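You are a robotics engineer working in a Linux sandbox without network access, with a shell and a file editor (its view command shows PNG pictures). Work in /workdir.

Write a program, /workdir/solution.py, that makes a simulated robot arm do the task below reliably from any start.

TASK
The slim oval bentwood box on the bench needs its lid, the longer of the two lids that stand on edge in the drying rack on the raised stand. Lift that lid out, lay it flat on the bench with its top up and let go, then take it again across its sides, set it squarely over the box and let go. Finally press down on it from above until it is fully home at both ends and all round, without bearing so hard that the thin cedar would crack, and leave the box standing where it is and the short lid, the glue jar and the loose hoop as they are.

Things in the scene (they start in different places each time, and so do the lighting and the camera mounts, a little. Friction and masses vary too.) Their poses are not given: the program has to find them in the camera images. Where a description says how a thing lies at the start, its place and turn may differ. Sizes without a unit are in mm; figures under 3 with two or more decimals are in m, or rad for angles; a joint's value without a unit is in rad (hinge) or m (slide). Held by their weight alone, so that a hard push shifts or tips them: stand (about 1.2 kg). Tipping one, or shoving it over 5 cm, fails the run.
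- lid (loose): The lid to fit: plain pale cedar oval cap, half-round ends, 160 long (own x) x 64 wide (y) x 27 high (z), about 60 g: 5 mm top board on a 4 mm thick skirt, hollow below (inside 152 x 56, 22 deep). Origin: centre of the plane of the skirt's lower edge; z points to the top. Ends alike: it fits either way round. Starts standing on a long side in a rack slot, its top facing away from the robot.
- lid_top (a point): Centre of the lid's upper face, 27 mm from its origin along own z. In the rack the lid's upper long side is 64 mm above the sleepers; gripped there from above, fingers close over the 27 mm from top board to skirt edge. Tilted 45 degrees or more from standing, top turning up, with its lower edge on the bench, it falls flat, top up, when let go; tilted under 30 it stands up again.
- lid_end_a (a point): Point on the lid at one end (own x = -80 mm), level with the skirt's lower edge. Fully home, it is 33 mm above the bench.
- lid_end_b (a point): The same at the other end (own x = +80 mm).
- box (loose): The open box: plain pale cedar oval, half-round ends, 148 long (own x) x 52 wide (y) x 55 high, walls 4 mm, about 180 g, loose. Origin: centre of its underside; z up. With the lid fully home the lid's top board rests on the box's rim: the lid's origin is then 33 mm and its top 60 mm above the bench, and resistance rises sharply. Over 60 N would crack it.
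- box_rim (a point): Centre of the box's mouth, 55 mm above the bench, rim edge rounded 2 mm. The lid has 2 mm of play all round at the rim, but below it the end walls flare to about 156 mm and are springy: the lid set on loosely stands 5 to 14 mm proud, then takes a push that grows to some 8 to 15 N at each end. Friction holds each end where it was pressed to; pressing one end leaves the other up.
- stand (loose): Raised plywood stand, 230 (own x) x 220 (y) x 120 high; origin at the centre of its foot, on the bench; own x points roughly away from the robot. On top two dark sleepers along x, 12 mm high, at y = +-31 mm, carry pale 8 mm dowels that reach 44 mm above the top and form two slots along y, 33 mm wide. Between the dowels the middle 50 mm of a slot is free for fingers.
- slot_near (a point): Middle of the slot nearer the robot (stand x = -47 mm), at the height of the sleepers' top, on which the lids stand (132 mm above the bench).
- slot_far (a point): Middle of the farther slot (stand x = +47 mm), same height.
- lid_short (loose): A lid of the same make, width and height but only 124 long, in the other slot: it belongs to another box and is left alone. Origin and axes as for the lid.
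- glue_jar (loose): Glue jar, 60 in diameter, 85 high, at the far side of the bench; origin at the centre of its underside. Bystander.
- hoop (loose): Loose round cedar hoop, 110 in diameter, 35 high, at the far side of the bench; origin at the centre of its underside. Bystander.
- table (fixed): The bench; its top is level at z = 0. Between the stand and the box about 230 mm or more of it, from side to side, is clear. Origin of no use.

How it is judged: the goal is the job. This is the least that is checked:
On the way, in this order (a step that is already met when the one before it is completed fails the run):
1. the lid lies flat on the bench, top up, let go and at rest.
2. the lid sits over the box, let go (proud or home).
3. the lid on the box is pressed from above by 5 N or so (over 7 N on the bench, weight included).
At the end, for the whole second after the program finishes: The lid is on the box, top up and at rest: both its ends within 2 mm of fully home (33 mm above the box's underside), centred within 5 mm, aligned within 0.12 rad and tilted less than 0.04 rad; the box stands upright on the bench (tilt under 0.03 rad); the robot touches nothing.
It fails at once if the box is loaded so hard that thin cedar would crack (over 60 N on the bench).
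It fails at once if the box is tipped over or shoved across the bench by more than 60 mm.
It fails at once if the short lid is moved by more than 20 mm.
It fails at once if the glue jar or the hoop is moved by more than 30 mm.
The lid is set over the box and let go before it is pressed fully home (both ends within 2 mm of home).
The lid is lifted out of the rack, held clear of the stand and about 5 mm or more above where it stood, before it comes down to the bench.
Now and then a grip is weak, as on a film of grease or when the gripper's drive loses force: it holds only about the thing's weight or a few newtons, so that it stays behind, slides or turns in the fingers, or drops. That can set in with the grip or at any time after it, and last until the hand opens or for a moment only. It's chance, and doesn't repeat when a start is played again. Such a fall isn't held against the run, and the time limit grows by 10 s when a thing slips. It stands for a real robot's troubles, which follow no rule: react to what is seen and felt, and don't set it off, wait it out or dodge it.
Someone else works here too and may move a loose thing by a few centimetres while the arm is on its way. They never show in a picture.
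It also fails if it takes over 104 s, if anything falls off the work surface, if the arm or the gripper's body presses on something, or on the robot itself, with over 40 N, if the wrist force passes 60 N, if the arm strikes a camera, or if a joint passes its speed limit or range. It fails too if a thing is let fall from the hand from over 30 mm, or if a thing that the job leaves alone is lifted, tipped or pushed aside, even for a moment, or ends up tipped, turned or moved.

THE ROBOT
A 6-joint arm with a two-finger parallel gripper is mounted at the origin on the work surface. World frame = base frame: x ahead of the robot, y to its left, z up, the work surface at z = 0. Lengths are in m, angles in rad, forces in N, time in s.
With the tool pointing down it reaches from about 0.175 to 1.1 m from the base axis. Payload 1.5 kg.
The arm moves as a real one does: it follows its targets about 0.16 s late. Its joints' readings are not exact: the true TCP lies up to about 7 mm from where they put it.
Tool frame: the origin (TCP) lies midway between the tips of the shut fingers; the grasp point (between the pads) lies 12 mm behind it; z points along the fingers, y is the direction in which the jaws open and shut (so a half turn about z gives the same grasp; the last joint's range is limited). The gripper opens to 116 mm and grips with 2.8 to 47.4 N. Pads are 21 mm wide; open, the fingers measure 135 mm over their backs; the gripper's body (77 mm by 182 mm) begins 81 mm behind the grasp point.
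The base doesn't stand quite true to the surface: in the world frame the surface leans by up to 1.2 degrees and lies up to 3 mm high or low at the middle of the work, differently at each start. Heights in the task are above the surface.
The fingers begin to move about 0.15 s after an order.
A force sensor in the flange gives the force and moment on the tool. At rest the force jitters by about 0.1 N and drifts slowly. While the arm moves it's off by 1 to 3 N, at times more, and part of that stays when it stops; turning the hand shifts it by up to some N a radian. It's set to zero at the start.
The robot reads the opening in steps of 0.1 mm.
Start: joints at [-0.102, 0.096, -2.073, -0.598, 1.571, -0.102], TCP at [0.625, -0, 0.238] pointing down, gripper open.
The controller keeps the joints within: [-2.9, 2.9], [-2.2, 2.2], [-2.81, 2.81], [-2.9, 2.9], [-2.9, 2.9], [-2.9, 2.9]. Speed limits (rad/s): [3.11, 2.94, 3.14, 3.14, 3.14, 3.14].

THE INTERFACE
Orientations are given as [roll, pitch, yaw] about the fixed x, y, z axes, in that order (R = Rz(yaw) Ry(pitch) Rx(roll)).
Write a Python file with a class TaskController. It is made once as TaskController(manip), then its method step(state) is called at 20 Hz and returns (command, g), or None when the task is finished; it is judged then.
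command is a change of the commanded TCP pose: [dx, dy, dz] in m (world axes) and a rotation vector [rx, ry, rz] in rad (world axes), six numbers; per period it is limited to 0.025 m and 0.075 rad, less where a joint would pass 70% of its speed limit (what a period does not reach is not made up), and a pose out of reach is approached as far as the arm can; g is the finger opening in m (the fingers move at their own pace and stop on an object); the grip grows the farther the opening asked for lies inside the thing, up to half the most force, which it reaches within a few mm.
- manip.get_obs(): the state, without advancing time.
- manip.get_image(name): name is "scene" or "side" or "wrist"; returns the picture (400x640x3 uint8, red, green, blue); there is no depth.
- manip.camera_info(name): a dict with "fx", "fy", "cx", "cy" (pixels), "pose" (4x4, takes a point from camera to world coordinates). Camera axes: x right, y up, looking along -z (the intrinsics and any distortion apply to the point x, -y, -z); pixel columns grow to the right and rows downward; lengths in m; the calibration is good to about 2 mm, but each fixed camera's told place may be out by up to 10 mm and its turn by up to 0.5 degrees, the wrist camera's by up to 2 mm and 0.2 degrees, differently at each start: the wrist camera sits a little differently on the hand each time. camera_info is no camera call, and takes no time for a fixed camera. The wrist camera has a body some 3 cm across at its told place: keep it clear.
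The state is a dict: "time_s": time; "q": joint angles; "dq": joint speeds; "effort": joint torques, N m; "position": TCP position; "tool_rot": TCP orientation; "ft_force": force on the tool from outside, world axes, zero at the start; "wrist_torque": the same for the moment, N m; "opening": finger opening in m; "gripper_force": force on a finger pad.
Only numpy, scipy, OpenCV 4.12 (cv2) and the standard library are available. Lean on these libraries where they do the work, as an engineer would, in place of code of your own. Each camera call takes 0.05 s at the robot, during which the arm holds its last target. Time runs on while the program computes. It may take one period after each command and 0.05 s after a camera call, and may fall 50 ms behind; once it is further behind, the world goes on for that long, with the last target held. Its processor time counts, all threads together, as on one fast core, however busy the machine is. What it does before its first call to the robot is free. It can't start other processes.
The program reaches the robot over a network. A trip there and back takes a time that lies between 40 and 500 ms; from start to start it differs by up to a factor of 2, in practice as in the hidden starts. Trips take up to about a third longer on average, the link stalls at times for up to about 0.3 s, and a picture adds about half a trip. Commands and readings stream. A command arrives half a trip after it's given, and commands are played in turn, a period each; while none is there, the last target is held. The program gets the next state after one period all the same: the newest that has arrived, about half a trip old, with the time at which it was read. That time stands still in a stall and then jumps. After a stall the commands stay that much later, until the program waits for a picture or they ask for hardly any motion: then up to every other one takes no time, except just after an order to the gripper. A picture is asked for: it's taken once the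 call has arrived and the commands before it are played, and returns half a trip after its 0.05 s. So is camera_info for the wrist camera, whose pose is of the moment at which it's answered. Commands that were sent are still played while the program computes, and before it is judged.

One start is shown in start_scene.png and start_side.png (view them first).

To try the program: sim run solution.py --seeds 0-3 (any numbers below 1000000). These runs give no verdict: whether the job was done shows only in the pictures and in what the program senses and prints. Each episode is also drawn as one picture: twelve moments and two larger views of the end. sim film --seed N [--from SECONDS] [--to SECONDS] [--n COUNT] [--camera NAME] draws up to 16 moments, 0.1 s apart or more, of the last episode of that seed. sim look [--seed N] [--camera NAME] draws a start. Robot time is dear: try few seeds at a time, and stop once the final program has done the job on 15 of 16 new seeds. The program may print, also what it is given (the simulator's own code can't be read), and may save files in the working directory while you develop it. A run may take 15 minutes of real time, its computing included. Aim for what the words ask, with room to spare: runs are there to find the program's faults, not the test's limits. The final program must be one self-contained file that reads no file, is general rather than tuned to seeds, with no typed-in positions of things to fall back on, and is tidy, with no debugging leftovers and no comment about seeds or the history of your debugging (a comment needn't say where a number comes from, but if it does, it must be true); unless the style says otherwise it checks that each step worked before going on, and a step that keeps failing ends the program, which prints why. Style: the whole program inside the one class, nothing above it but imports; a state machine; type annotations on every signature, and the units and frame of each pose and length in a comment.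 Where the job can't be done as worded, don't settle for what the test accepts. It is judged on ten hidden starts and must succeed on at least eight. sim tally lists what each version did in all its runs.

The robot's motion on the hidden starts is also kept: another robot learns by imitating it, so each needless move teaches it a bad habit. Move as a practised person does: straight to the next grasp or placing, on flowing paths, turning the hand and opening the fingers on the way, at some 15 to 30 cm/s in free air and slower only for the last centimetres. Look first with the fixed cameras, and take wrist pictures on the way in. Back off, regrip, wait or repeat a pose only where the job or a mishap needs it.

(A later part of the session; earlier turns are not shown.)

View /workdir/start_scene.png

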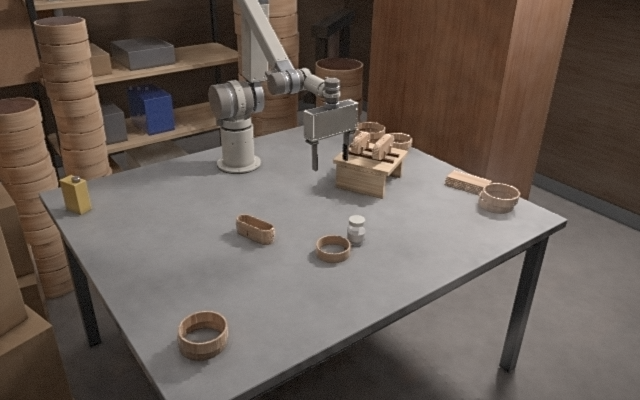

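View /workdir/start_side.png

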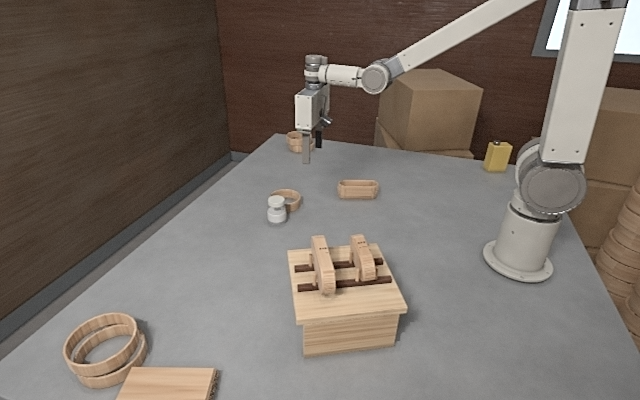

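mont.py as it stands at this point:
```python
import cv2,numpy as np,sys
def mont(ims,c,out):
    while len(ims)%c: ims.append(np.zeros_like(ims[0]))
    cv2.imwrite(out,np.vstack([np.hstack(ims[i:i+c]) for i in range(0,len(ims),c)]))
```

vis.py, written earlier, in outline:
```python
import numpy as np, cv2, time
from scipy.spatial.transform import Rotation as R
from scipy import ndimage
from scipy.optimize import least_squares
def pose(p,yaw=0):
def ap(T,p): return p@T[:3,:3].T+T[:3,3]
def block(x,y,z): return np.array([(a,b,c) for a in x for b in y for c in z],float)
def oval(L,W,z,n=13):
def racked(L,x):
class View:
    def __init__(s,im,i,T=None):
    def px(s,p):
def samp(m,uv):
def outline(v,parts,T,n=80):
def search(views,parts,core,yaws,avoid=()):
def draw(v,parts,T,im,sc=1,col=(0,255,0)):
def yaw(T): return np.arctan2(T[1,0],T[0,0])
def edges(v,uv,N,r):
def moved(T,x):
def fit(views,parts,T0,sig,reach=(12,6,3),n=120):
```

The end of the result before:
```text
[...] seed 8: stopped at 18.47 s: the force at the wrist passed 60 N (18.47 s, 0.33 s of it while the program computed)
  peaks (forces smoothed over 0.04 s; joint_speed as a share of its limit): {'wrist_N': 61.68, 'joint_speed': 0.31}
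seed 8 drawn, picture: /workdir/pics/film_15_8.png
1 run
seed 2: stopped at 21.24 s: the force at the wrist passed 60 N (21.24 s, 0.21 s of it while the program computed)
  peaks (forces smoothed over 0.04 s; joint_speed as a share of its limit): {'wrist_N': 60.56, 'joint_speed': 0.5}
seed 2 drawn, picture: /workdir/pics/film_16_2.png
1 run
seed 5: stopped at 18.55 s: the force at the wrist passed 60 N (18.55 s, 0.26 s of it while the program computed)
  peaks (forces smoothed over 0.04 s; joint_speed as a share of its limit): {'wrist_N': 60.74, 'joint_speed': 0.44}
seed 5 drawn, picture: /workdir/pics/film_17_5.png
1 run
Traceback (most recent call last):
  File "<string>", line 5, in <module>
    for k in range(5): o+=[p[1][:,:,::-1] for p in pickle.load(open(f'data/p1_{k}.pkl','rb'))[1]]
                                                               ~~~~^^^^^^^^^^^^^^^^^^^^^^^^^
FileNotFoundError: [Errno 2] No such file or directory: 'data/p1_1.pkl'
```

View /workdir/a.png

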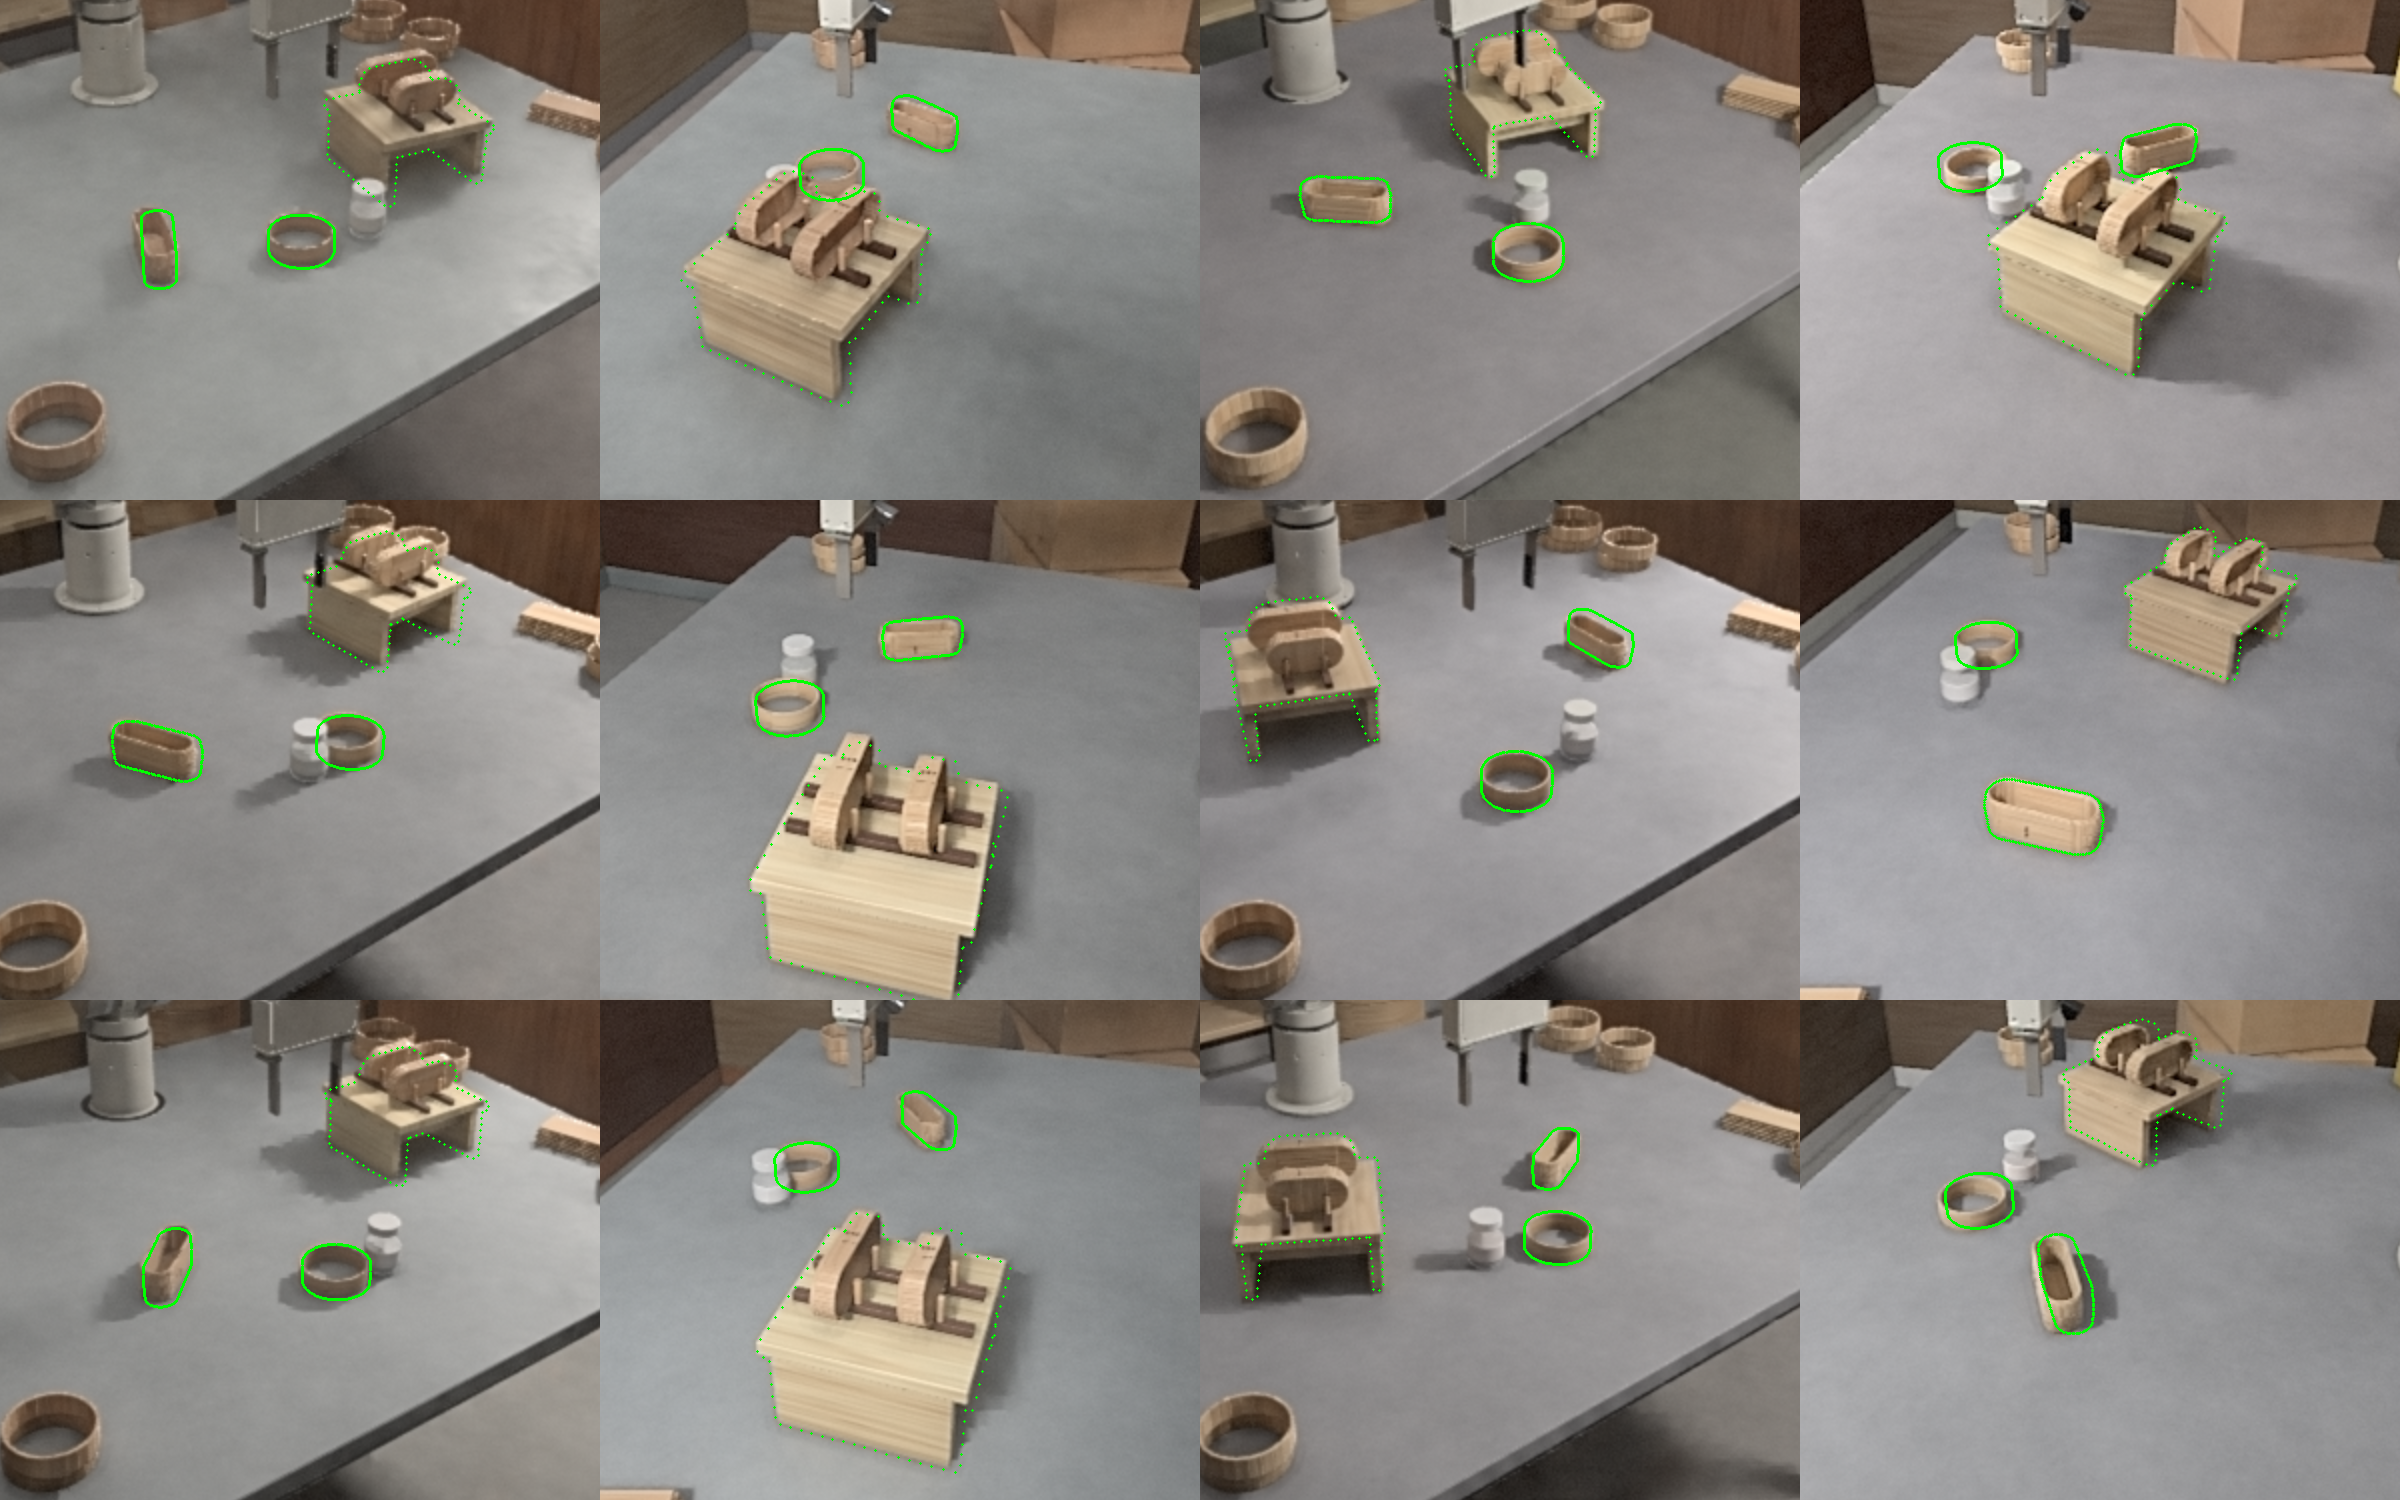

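```bash
cd /workdir; python3 -c "
from mont import *
import pickle
o=[]
for k in range(1): o+=[p[1][:,:,::-1] for p in pickle.load(open(f'data/p1_{k}.pkl','rb'))[1]]
mont(o,3,'a.png')
from vis import *
np.set_printoptions(precision=4,suppress=True,linewidth=200)
L=pickle.load(open('data/p1_0.pkl','rb'))[0]
for i,(st,c) in enumerate(L):
  if i<56 and i%2==0 or i>len(L)-65: print(i,round(st['time_s'],2),c[:3,3],st['position'],st['ft_force'].round(1),st['q'].round(2))
"
```

View /workdir/a.png

```text
0 0.0 [0.6245 0.0008 0.2378] [0.6245 0.     0.2377] [0. 0. 0.] [-0.1   0.1  -2.07 -0.6   1.57 -0.1 ]
2 0.72 [0.6238 0.007  0.2388] [0.6245 0.     0.2377] [0.  0.  0.1] [-0.1   0.1  -2.07 -0.6   1.57 -0.1 ]
4 0.82 [0.6226 0.0186 0.2406] [0.6245 0.     0.2377] [-0.1 -0.1 -0.1] [-0.1   0.1  -2.07 -0.6   1.57 -0.1 ]
6 0.93 [0.6208 0.0347 0.2431] [0.6245 0.0001 0.2377] [ 0.1 -0.1 -0.3] [-0.1   0.1  -2.07 -0.6   1.57 -0.1 ]
8 1.02 [0.6187 0.0546 0.2462] [0.6246 0.0019 0.2382] [ 0.1 -0.7 -0.7] [-0.1   0.1  -2.07 -0.6   1.57 -0.12]
10 1.11 [0.6162 0.0773 0.2497] [0.6246 0.0091 0.2402] [-0.1 -0.2 -0.9] [-0.09  0.09 -2.07 -0.6   1.57 -0.14]
12 1.23 [0.6136 0.1022 0.2535] [0.6232 0.0247 0.243 ] [-0.7 -0.8 -0.3] [-0.06  0.09 -2.07 -0.59  1.57 -0.19]
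14 1.32 [0.6108 0.1283 0.2576] [0.6213 0.0408 0.2452] [-2.7  0.  -1.2] [-0.04  0.08 -2.07 -0.59  1.57 -0.24]
16 1.42 [0.6079 0.1548 0.2617] [0.6187 0.0615 0.2479] [-3.1 -0.1 -1.4] [-0.    0.08 -2.07 -0.58  1.57 -0.3 ]
18 1.52 [0.6051 0.1808 0.2657] [0.6161 0.0868 0.252 ] [-4.1 -0.   0.3] [ 0.04  0.07 -2.07 -0.57  1.57 -0.38]
20 1.62 [0.6024 0.2057 0.2695] [0.6135 0.1121 0.256 ] [-4.1  0.5  0.7] [ 0.08  0.07 -2.06 -0.56  1.57 -0.46]
22 1.73 [0.6    0.2284 0.2731] [0.6108 0.1382 0.2602] [-4.9  0.1 -1. ] [ 0.12  0.07 -2.05 -0.55  1.57 -0.55]
24 1.82 [0.5979 0.2483 0.2761] [0.608  0.1644 0.2657] [-5.9 -1.1 -0.1] [ 0.16  0.07 -2.04 -0.54  1.57 -0.63]
26 1.92 [0.5961 0.2644 0.2786] [0.6056 0.1878 0.2715] [-5.8 -1.7  0.1] [ 0.2   0.07 -2.03 -0.53  1.57 -0.7 ]
28 2.02 [0.5949 0.276  0.2804] [0.6029 0.2138 0.2767] [-6.6 -1.8 -1.2] [ 0.24  0.07 -2.01 -0.52  1.57 -0.78]
30 2.12 [0.5942 0.2822 0.2814] [0.6005 0.2353 0.28  ] [-8.9 -2.8 -0.8] [ 0.27  0.08 -1.99 -0.52  1.57 -0.85]
32 2.23 [0.5941 0.283  0.2815] [0.5985 0.2536 0.2827] [-9.3 -3.8 -0. ] [ 0.3   0.09 -1.98 -0.51  1.57 -0.91]
34 2.32 [0.5941 0.283  0.2815] [0.5971 0.2668 0.2848] [-8.8 -3.3  0.5] [ 0.32  0.09 -1.97 -0.5   1.57 -0.95]
36 2.42 [0.5941 0.283  0.2815] [0.5959 0.2771 0.2863] [-9.  -4.  -0.4] [ 0.34  0.1  -1.96 -0.5   1.57 -0.98]
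38 2.52 [0.5941 0.283  0.2815] [0.5953 0.2812 0.2857] [-9.  -4.9 -0.2] [ 0.34  0.1  -1.96 -0.5   1.57 -1.  ]
40 2.62 [0.5941 0.283  0.2815] [0.5949 0.282  0.284 ] [-8.5 -5.  -0.4] [ 0.35  0.11 -1.96 -0.49  1.57 -1.  ]
42 2.73 [0.5941 0.283  0.2815] [0.5947 0.282  0.2829] [-8.9 -4.7 -1. ] [ 0.35  0.11 -1.96 -0.49  1.57 -1.  ]
44 2.82 [0.5941 0.2825 0.2815] [0.5948 0.2822 0.2825] [-8.6 -4.9 -0.4] [ 0.35  0.11 -1.95 -0.49  1.57 -1.01]
46 3.23 [0.5941 0.2783 0.2812] [0.5946 0.2829 0.2823] [-8.4 -5.  -0.8] [ 0.35  0.11 -1.95 -0.49  1.57 -1.01]
48 3.33 [0.5941 0.2703 0.2806] [0.5946 0.2829 0.2823] [-8.3 -4.7 -0.4] [ 0.35  0.11 -1.95 -0.49  1.57 -1.01]
50 3.42 [0.594  0.2588 0.2799] [0.5946 0.2829 0.2823] [-8.6 -4.8 -0.4] [ 0.35  0.11 -1.95 -0.49  1.57 -1.01]
52 3.53 [0.594  0.244  0.2788] [0.595  0.2822 0.2823] [-9.2 -3.4 -0.7] [ 0.35  0.11 -1.95 -0.49  1.57 -1.03]
54 3.63 [0.5939 0.2264 0.2776] [0.596  0.2759 0.2821] [-9.3 -4.6 -1.3] [ 0.34  0.11 -1.96 -0.49  1.57 -1.06]
235 14.37 [ 0.5927 -0.0438  0.0746] [0.6434 0.094  0.1207] [ -8.  -13.    0.9] [ 0.08  0.34 -2.06 -0.78  1.49 -2.43]
236 14.42 [ 0.5927 -0.0438  0.0604] [0.6432 0.094  0.1196] [ -7.4 -13.1   1.6] [ 0.08  0.34 -2.06 -0.78  1.49 -2.43]
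237 14.47 [ 0.5927 -0.0438  0.0466] [0.6433 0.0941 0.1169] [ -7.7 -13.4   1.4] [ 0.08  0.35 -2.06 -0.79  1.49 -2.43]
238 14.52 [ 0.5927 -0.0438  0.0342] [0.6453 0.0942 0.1127] [ -7.7 -12.6   2. ] [ 0.08  0.36 -2.06 -0.8   1.49 -2.43]
239 14.56 [ 0.5927 -0.0438  0.0242] [0.6472 0.0944 0.1071] [ -7.6 -13.4   1.3] [ 0.08  0.37 -2.06 -0.82  1.49 -2.43]
240 14.62 [ 0.5927 -0.0438  0.0174] [0.649  0.0945 0.0961] [ -7.5 -13.4   1.3] [ 0.08  0.39 -2.06 -0.85  1.49 -2.43]
241 14.66 [ 0.5927 -0.0438  0.015 ] [0.6496 0.0945 0.0865] [ -7.8 -12.9   1. ] [ 0.08  0.41 -2.06 -0.87  1.49 -2.43]
242 14.72 [ 0.5927 -0.0438  0.015 ] [0.6494 0.0945 0.0713] [ -7.5 -13.5   1. ] [ 0.08  0.44 -2.06 -0.9   1.49 -2.43]
243 14.75 [ 0.5927 -0.0438  0.015 ] [0.6491 0.0945 0.0622] [ -7.6 -13.5   0.4] [ 0.08  0.46 -2.06 -0.91  1.49 -2.43]
244 14.81 [ 0.5927 -0.0438  0.015 ] [0.6482 0.0944 0.0469] [ -7.2 -12.3   1.6] [ 0.08  0.49 -2.07 -0.94  1.49 -2.43]
245 14.86 [ 0.5927 -0.0438  0.015 ] [0.6472 0.0943 0.0352] [ -8.3 -13.6  -0.7] [ 0.08  0.51 -2.07 -0.96  1.49 -2.43]
246 14.91 [ 0.5927 -0.0438  0.015 ] [0.6463 0.0943 0.0262] [ -8.2 -13.8  -1.4] [ 0.08  0.53 -2.07 -0.98  1.49 -2.43]
247 14.96 [ 0.5927 -0.0438  0.015 ] [0.6469 0.0947 0.0215] [-12.1 -17.2  16.9] [ 0.08  0.54 -2.07 -0.99  1.49 -2.43]
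248 15.02 [ 0.5927 -0.0438  0.015 ] [0.6491 0.0955 0.0208] [-13.3 -12.1  19.2] [ 0.08  0.54 -2.07 -1.    1.49 -2.43]
249 15.07 [ 0.5927 -0.0438  0.015 ] [0.6497 0.0955 0.0208] [ -4.7 -11.1  13.6] [ 0.08  0.54 -2.07 -1.01  1.49 -2.43]
250 15.12 [ 0.5927 -0.0438  0.015 ] [0.6498 0.0955 0.0208] [ -4.4 -11.8  12.5] [ 0.08  0.54 -2.07 -1.01  1.49 -2.43]
251 15.15 [ 0.5927 -0.0438  0.015 ] [0.6498 0.0956 0.0208] [ -5.3 -11.9  12. ] [ 0.08  0.54 -2.07 -1.01  1.49 -2.43]
252 15.22 [ 0.5927 -0.0438  0.015 ] [0.6499 0.0955 0.0208] [ -5.9 -12.3  12.3] [ 0.08  0.54 -2.07 -1.01  1.49 -2.43]
253 15.26 [ 0.5927 -0.0438  0.015 ] [0.6499 0.0955 0.0207] [ -6.6 -12.5  12.6] [ 0.08  0.54 -2.07 -1.01  1.49 -2.43]
254 15.31 [ 0.5927 -0.0438  0.0147] [0.6499 0.0956 0.0207] [ -6.7 -12.5  12.7] [ 0.08  0.54 -2.07 -1.01  1.49 -2.43]
255 15.37 [ 0.5927 -0.0438  0.0144] [0.6499 0.0956 0.0208] [ -7.  -12.3  12.5] [ 0.08  0.54 -2.07 -1.01  1.49 -2.43]
256 15.42 [ 0.5927 -0.0438  0.0141] [0.65   0.0955 0.0208] [ -7.4 -12.7  12.7] [ 0.08  0.54 -2.07 -1.01  1.49 -2.43]
257 15.47 [ 0.5927 -0.0438  0.0138] [0.6499 0.0956 0.0207] [ -6.8 -12.7  12.6] [ 0.08  0.54 -2.07 -1.01  1.49 -2.43]
258 15.51 [ 0.5927 -0.0438  0.0135] [0.6499 0.0955 0.0207] [ -7.2 -12.8  12.8] [ 0.08  0.54 -2.07 -1.01  1.49 -2.43]
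259 15.56 [ 0.5927 -0.0438  0.0132] [0.65   0.0955 0.0207] [ -8.4 -13.5  14. ] [ 0.08  0.54 -2.07 -1.01  1.49 -2.43]
260 15.62 [ 0.5927 -0.0438  0.0129] [0.6501 0.0955 0.0207] [-10.2 -14.1  16.4] [ 0.08  0.54 -2.07 -1.01  1.49 -2.43]
261 15.67 [ 0.5927 -0.0438  0.0126] [0.6501 0.0956 0.0206] [-12.6 -14.8  17.9] [ 0.08  0.54 -2.07 -1.01  1.49 -2.43]
262 15.72 [ 0.5927 -0.0438  0.0123] [0.6502 0.0956 0.0205] [-13.9 -15.3  20.1] [ 0.08  0.54 -2.07 -1.01  1.49 -2.43]
263 15.75 [ 0.5927 -0.0438  0.0123] [0.6504 0.0956 0.0205] [-14.5 -16.2  20.7] [ 0.08  0.54 -2.07 -1.01  1.49 -2.43]
264 15.82 [ 0.5927 -0.0438  0.0123] [0.6506 0.0955 0.0204] [-15.9 -17.5  22.8] [ 0.08  0.54 -2.07 -1.01  1.49 -2.43]
265 15.86 [ 0.5927 -0.0438  0.0123] [0.6508 0.0955 0.0204] [-16.2 -18.1  23.6] [ 0.08  0.54 -2.07 -1.01  1.49 -2.43]
266 15.9 [ 0.5927 -0.0438  0.0123] [0.6509 0.0956 0.0203] [-16.2 -17.7  24.6] [ 0.08  0.54 -2.07 -1.01  1.49 -2.43]
267 15.96 [ 0.5927 -0.0438  0.0123] [0.6511 0.0956 0.0202] [-16.4 -18.4  26.1] [ 0.08  0.55 -2.07 -1.02  1.49 -2.43]
268 16.02 [ 0.5927 -0.0438  0.0123] [0.6513 0.0956 0.0202] [-16.8 -19.3  27.1] [ 0.08  0.55 -2.07 -1.02  1.49 -2.43]
269 16.06 [ 0.5927 -0.0438  0.0123] [0.6514 0.0956 0.0202] [-16.5 -19.8  27.3] [ 0.08  0.55 -2.07 -1.02  1.49 -2.43]
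270 16.12 [ 0.5927 -0.0438  0.0123] [0.6514 0.0956 0.0202] [-16.8 -19.7  27.4] [ 0.08  0.55 -2.07 -1.02  1.49 -2.43]
271 16.17 [ 0.5927 -0.0438  0.0123] [0.6515 0.0956 0.0202] [-16.8 -19.8  27.6] [ 0.08  0.55 -2.07 -1.02  1.49 -2.43]
272 16.21 [ 0.5927 -0.0438  0.0123] [0.6514 0.0956 0.0202] [-17.1 -19.8  27.4] [ 0.08  0.55 -2.07 -1.02  1.49 -2.43]
273 16.27 [ 0.5927 -0.0438  0.0123] [0.6514 0.0956 0.0202] [-16.9 -20.1  27.6] [ 0.08  0.55 -2.07 -1.02  1.49 -2.43]
274 16.32 [ 0.5927 -0.0438  0.0123] [0.6514 0.0956 0.0201] [-17.2 -19.7  27.5] [ 0.08  0.55 -2.07 -1.02  1.49 -2.43]
275 16.37 [ 0.5927 -0.0438  0.0123] [0.6515 0.0956 0.0202] [-16.9 -19.9  27.6] [ 0.08  0.55 -2.07 -1.02  1.49 -2.43]
276 16.4 [ 0.5927 -0.0438  0.0123] [0.6514 0.0956 0.0202] [-17.1 -19.9  27.4] [ 0.08  0.55 -2.07 -1.02  1.49 -2.43]
277 16.4 [ 0.5927 -0.0438  0.0123] [0.6514 0.0956 0.0202] [-17.1 -19.9  27.4] [ 0.08  0.55 -2.07 -1.02  1.49 -2.43]
278 16.5 [ 0.5927 -0.0438  0.0129] [0.6514 0.0956 0.0202] [-16.9 -19.7  27.3] [ 0.08  0.55 -2.07 -1.02  1.49 -2.43]
279 16.56 [ 0.5927 -0.0438  0.0145] [0.6515 0.0956 0.0202] [-17.  -19.9  27.4] [ 0.08  0.55 -2.07 -1.02  1.49 -2.43]
280 16.62 [ 0.5927 -0.0438  0.0169] [0.6514 0.0956 0.0201] [-16.9 -19.9  27.7] [ 0.08  0.55 -2.07 -1.02  1.49 -2.43]
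281 16.67 [ 0.5927 -0.0438  0.0197] [0.6514 0.0956 0.0202] [-16.9 -19.8  27.5] [ 0.08  0.55 -2.07 -1.02  1.49 -2.43]
282 16.71 [ 0.5927 -0.0438  0.0226] [0.6514 0.0956 0.0202] [-16.7 -19.7  27.6] [ 0.08  0.55 -2.07 -1.02  1.49 -2.43]
283 16.77 [ 0.5927 -0.0438  0.0254] [0.6515 0.0956 0.0202] [-17.  -20.   27.4] [ 0.08  0.55 -2.07 -1.02  1.49 -2.43]
284 16.82 [ 0.5927 -0.0438  0.0278] [0.6514 0.0956 0.0202] [-16.8 -19.7  27.4] [ 0.08  0.55 -2.07 -1.02  1.49 -2.43]
285 16.86 [ 0.5927 -0.0438  0.0294] [0.6514 0.0955 0.0202] [-16.6 -19.6  27.1] [ 0.08  0.55 -2.07 -1.02  1.49 -2.43]
286 16.92 [ 0.5927 -0.0438  0.03  ] [0.651  0.0957 0.0204] [-14.4 -13.1  17.6] [ 0.08  0.54 -2.07 -1.01  1.49 -2.43]
287 16.97 [ 0.5927 -0.0438  0.03  ] [0.6499 0.0954 0.0208] [ -6.3 -14.8   5.4] [ 0.08  0.54 -2.07 -1.01  1.49 -2.43]
288 17.02 [ 0.5927 -0.0438  0.03  ] [0.6482 0.0952 0.0214] [ -7.4 -13.2   0.4] [ 0.08  0.54 -2.07 -1.    1.49 -2.43]
289 17.07 [ 0.5927 -0.0438  0.03  ] [0.6468 0.095  0.0226] [ -7.2 -13.2   0.2] [ 0.08  0.53 -2.07 -0.99  1.49 -2.43]
290 17.1 [ 0.5927 -0.0438  0.03  ] [0.6463 0.0948 0.024 ] [ -6.8 -12.7   0.4] [ 0.08  0.53 -2.07 -0.99  1.49 -2.43]
291 17.16 [ 0.5927 -0.0438  0.03  ] [0.6455 0.0947 0.0265] [ -7.8 -12.8   0.4] [ 0.08  0.52 -2.07 -0.98  1.49 -2.43]
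292 17.21 [ 0.5927 -0.0438  0.03  ] [0.6451 0.0945 0.0283] [ -7.4 -12.9  -0.2] [ 0.08  0.52 -2.07 -0.98  1.49 -2.43]
293 17.27 [ 0.5927 -0.0438  0.03  ] [0.6448 0.0945 0.0297] [ -7.4 -13.4  -0.2] [ 0.08  0.52 -2.07 -0.98  1.49 -2.43]
294 17.32 [ 0.5927 -0.0438  0.03  ] [0.6445 0.0944 0.0303] [ -7.4 -13.4  -0.1] [ 0.08  0.52 -2.07 -0.98  1.49 -2.43]
295 17.37 [ 0.5927 -0.0438  0.03  ] [0.6443 0.0943 0.0305] [ -7.4 -13.5  -0.2] [ 0.08  0.51 -2.07 -0.98  1.49 -2.43]
296 17.4 [ 0.5927 -0.0438  0.03  ] [0.6441 0.0943 0.0305] [ -7.7 -13.7  -0.1] [ 0.08  0.51 -2.08 -0.98  1.49 -2.43]
297 17.46 [ 0.5927 -0.0438  0.03  ] [0.6438 0.0942 0.0305] [ -7.6 -13.8  -0.3] [ 0.08  0.51 -2.08 -0.97  1.49 -2.43]
298 17.52 [ 0.5927 -0.0438  0.03  ] [0.6436 0.0942 0.0304] [ -7.6 -14.   -0.4] [ 0.08  0.51 -2.08 -0.97  1.49 -2.43]
```

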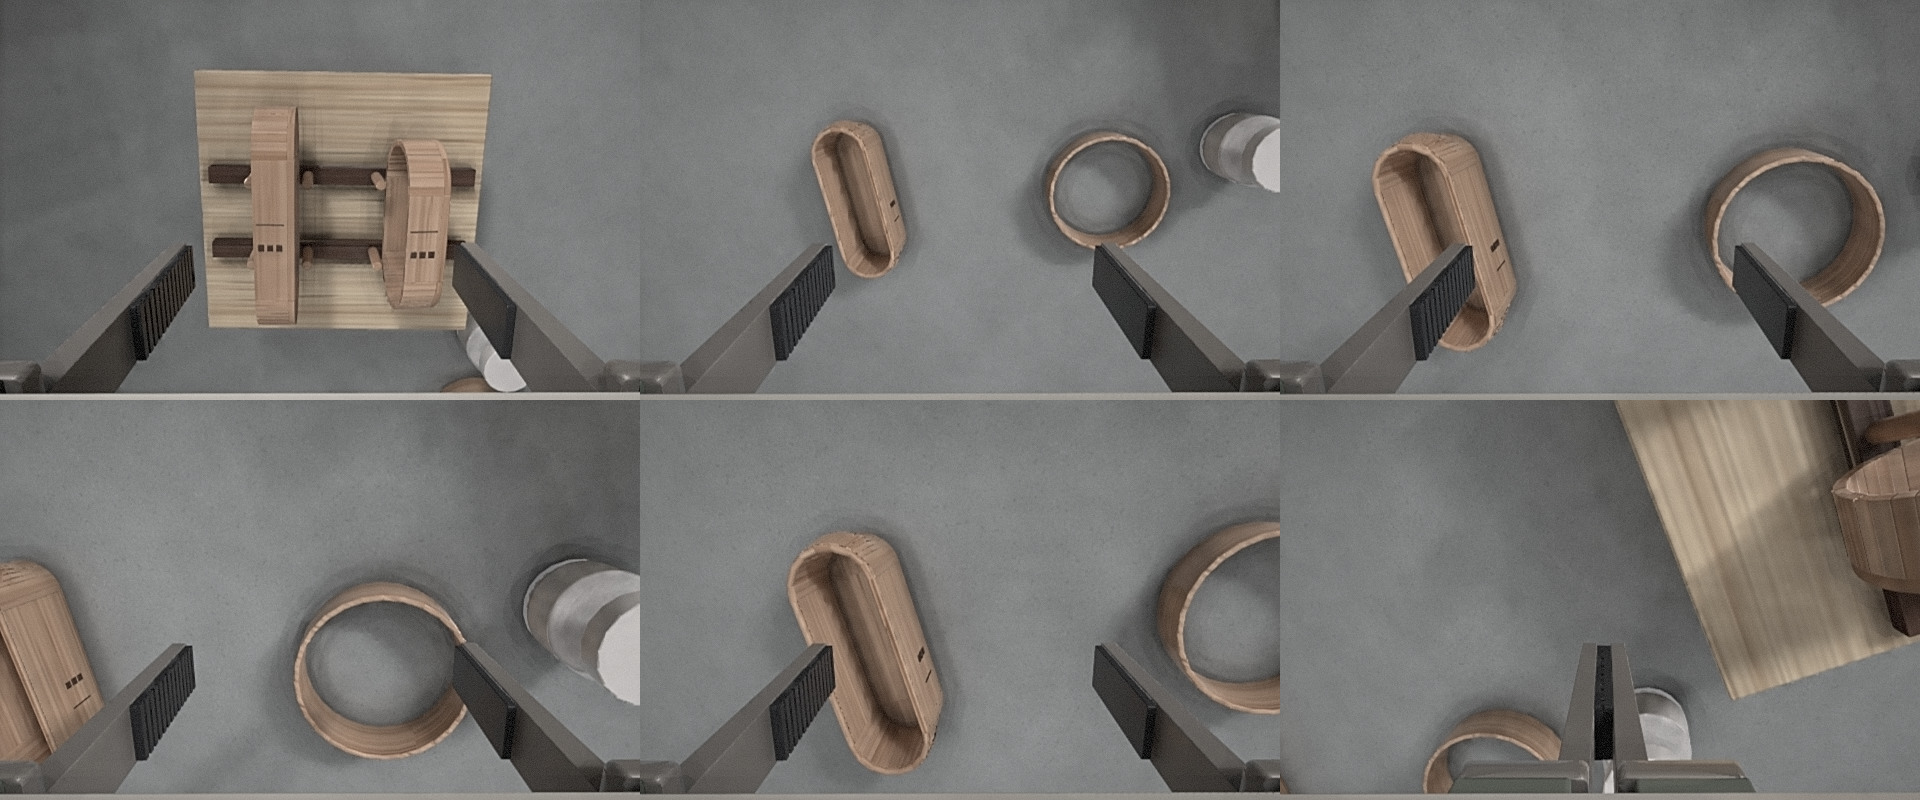

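View /workdir/pics/film_15_8.png

```bash
cd /workdir; python3 -c "
import pickle
from vis import *
np.set_printoptions(precision=3,suppress=True,linewidth=200)
L=pickle.load(open('data/p1_0.pkl','rb'))[0]
for i,(st,c) in enumerate(L):
  if 50<i<130 and i%4==0: print(i,round(st['time_s'],2),c[:3,3],round(yaw(c),2),st['position'],st['tool_rot'],st['ft_force'].round(1),st['q'].round(2))
Q=np.array([s['q'] for s,c in L]);P=np.array([s['position'] for s,c in L]);E=np.array([s['tool_rot'] for s,c in L])
print(Q[[0,45,120,298]],P[[0,45,120,298]],E[[0,45,120,298]])
"
```

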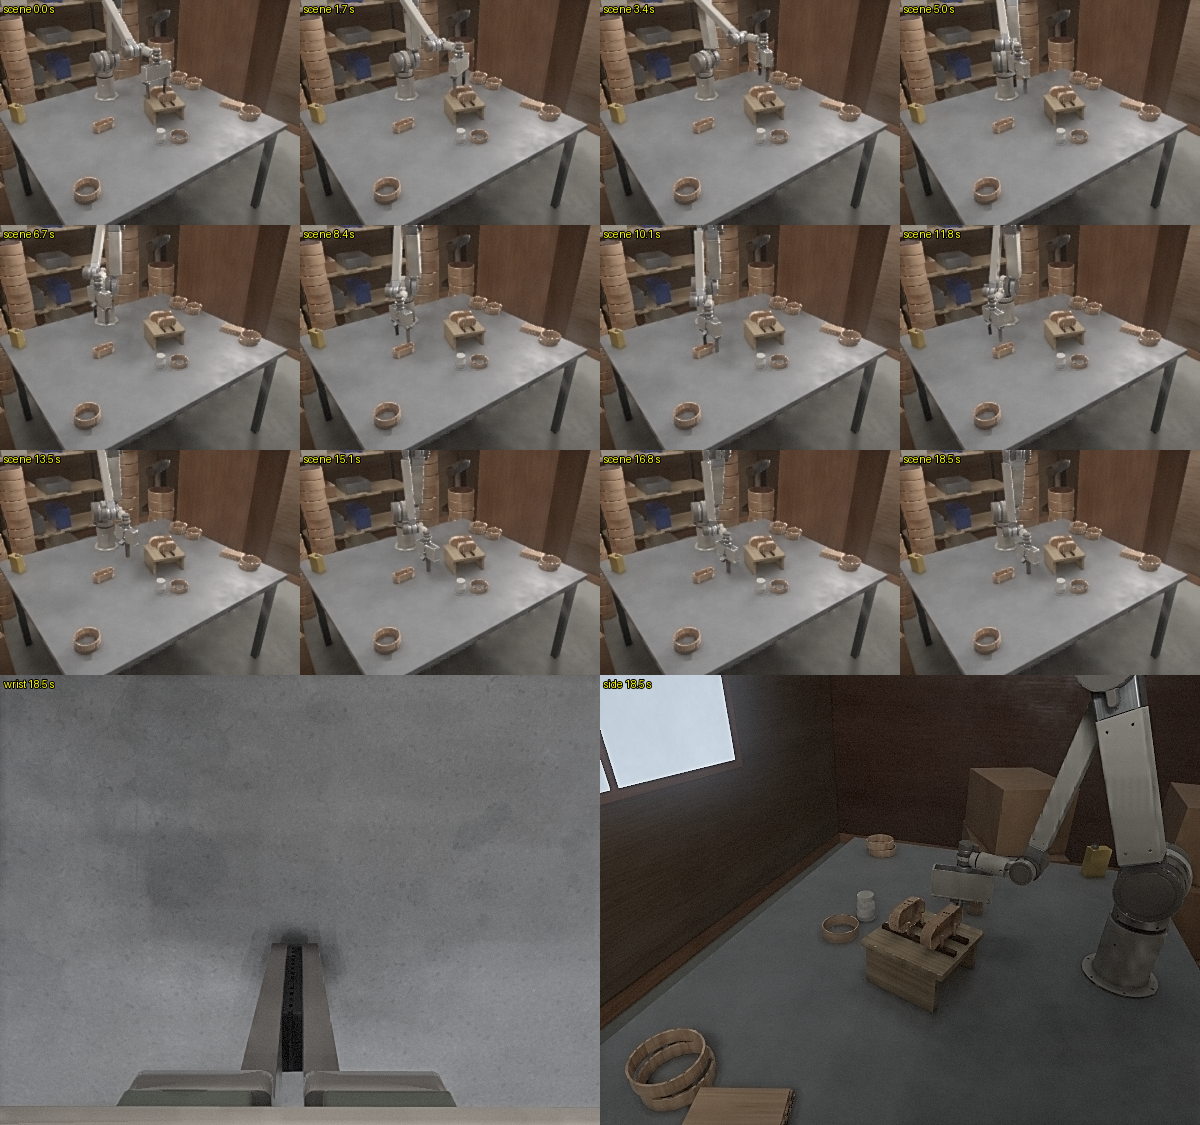

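```text
52 3.53 [0.594 0.244 0.279] 1.45 [0.595 0.282 0.282] [ 3.141 -0.002  1.371] [-9.2 -3.4 -0.7] [ 0.35  0.11 -1.95 -0.49  1.57 -1.03]
56 3.73 [0.594 0.206 0.276] 1.55 [0.595 0.265 0.281] [-3.139  0.     1.418] [-9.  -4.1 -0.7] [ 0.32  0.1  -1.97 -0.49  1.57 -1.1 ]
60 3.93 [0.594 0.159 0.273] 1.67 [0.595 0.233 0.278] [-3.136  0.001  1.498] [-10.4  -4.4  -1.1] [ 0.27  0.08 -2.   -0.5   1.57 -1.22]
64 4.12 [0.593 0.105 0.269] 1.81 [0.595 0.194 0.276] [-3.136 -0.     1.601] [-9.3 -7.4 -0.5] [ 0.21  0.05 -2.03 -0.51  1.57 -1.39]
68 4.33 [0.593 0.048 0.265] 1.96 [0.595 0.142 0.272] [-3.136 -0.002  1.734] [-10.2  -7.   -0.4] [ 0.13  0.03 -2.06 -0.51  1.57 -1.6 ]
72 4.53 [ 0.593 -0.012  0.261] 2.12 [0.595 0.087 0.269] [-3.136 -0.003  1.877] [-9.  -7.1 -1.1] [ 0.04  0.01 -2.09 -0.52  1.57 -1.84]
76 4.72 [ 0.593 -0.07   0.257] 2.27 [0.595 0.033 0.265] [-3.137 -0.004  2.016] [-9.7 -9.9 -0.2] [-0.05  0.   -2.1  -0.53  1.57 -2.07]
80 4.92 [ 0.592 -0.125  0.254] 2.41 [ 0.595 -0.028  0.263] [-3.141 -0.002  2.175] [ -8.5 -10.    0.4] [-0.16  0.   -2.11 -0.54  1.57 -2.33]
84 5.13 [ 0.592 -0.174  0.25 ] 2.54 [ 0.591 -0.086  0.256] [-3.139 -0.007  2.326] [ -9.9 -12.1  -1.8] [-0.25  0.02 -2.11 -0.55  1.57 -2.58]
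88 5.33 [ 0.592 -0.214  0.247] 2.64 [ 0.59  -0.137  0.251] [-3.139 -0.01   2.459] [ -8.3 -13.1  -0.7] [-0.33  0.04 -2.09 -0.56  1.57 -2.79]
92 5.53 [ 0.592 -0.244  0.245] 2.72 [ 0.599 -0.162  0.249] [-3.125 -0.005  2.525] [ -7.6 -13.8  -0.3] [-0.36  0.08 -2.07 -0.56  1.56 -2.89]
96 5.73 [ 0.592 -0.26   0.244] 2.76 [ 0.614 -0.163  0.247] [-3.101  0.006  2.544] [ -6.7 -13.8   1.4] [-0.35  0.11 -2.04 -0.57  1.53 -2.89]
100 5.93 [ 0.592 -0.262  0.244] 2.77 [ 0.624 -0.161  0.245] [-3.083  0.012  2.56 ] [ -6.8 -13.3   0.1] [-0.33  0.13 -2.02 -0.57  1.51 -2.89]
104 6.12 [ 0.592 -0.262  0.244] 2.77 [ 0.628 -0.16   0.245] [-3.076  0.015  2.566] [ -7.4 -12.9  -0.4] [-0.32  0.14 -2.01 -0.57  1.5  -2.89]
108 6.33 [ 0.592 -0.262  0.244] 2.77 [ 0.629 -0.16   0.245] [-3.074  0.015  2.567] [ -7.1 -13.2  -0.4] [-0.32  0.14 -2.01 -0.57  1.5  -2.89]
112 6.86 [ 0.592 -0.262  0.237] 2.77 [ 0.629 -0.16   0.245] [-3.074  0.015  2.567] [ -7.8 -13.   -0.2] [-0.32  0.14 -2.01 -0.57  1.5  -2.89]
116 7.07 [ 0.592 -0.262  0.191] 2.77 [ 0.629 -0.161  0.245] [-3.075  0.017  2.567] [ -8.  -12.9   0.4] [-0.32  0.14 -2.01 -0.58  1.5  -2.89]
120 7.27 [ 0.592 -0.262  0.14 ] 2.77 [ 0.635 -0.163  0.226] [-3.078  0.031  2.567] [ -7.6 -12.4   1.7] [-0.32  0.17 -2.02 -0.64  1.5  -2.89]
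124 7.46 [ 0.592 -0.262  0.124] 2.77 [ 0.634 -0.162  0.176] [-3.076  0.024  2.567] [ -7.4 -12.2   0.4] [-0.32  0.24 -2.06 -0.74  1.5  -2.89]
128 7.67 [ 0.592 -0.262  0.124] 2.77 [ 0.632 -0.161  0.134] [-3.075  0.017  2.567] [ -7.4 -12.8  -1.3] [-0.32  0.31 -2.08 -0.82  1.5  -2.89]
[[-0.103  0.096 -2.074 -0.597  1.571 -0.103]
 [ 0.346  0.109 -1.954 -0.494  1.572 -1.005]
 [-0.323  0.172 -2.021 -0.637  1.502 -2.889]
 [ 0.078  0.514 -2.076 -0.975  1.488 -2.427]] [[ 0.625  0.     0.238]
 [ 0.595  0.283  0.282]
 [ 0.635 -0.163  0.226]
 [ 0.644  0.094  0.03 ]] [[-3.141  0.002  0.   ]
 [ 3.141 -0.001  1.352]
 [-3.078  0.031  2.567]
 [-3.05   0.02   2.507]]
```

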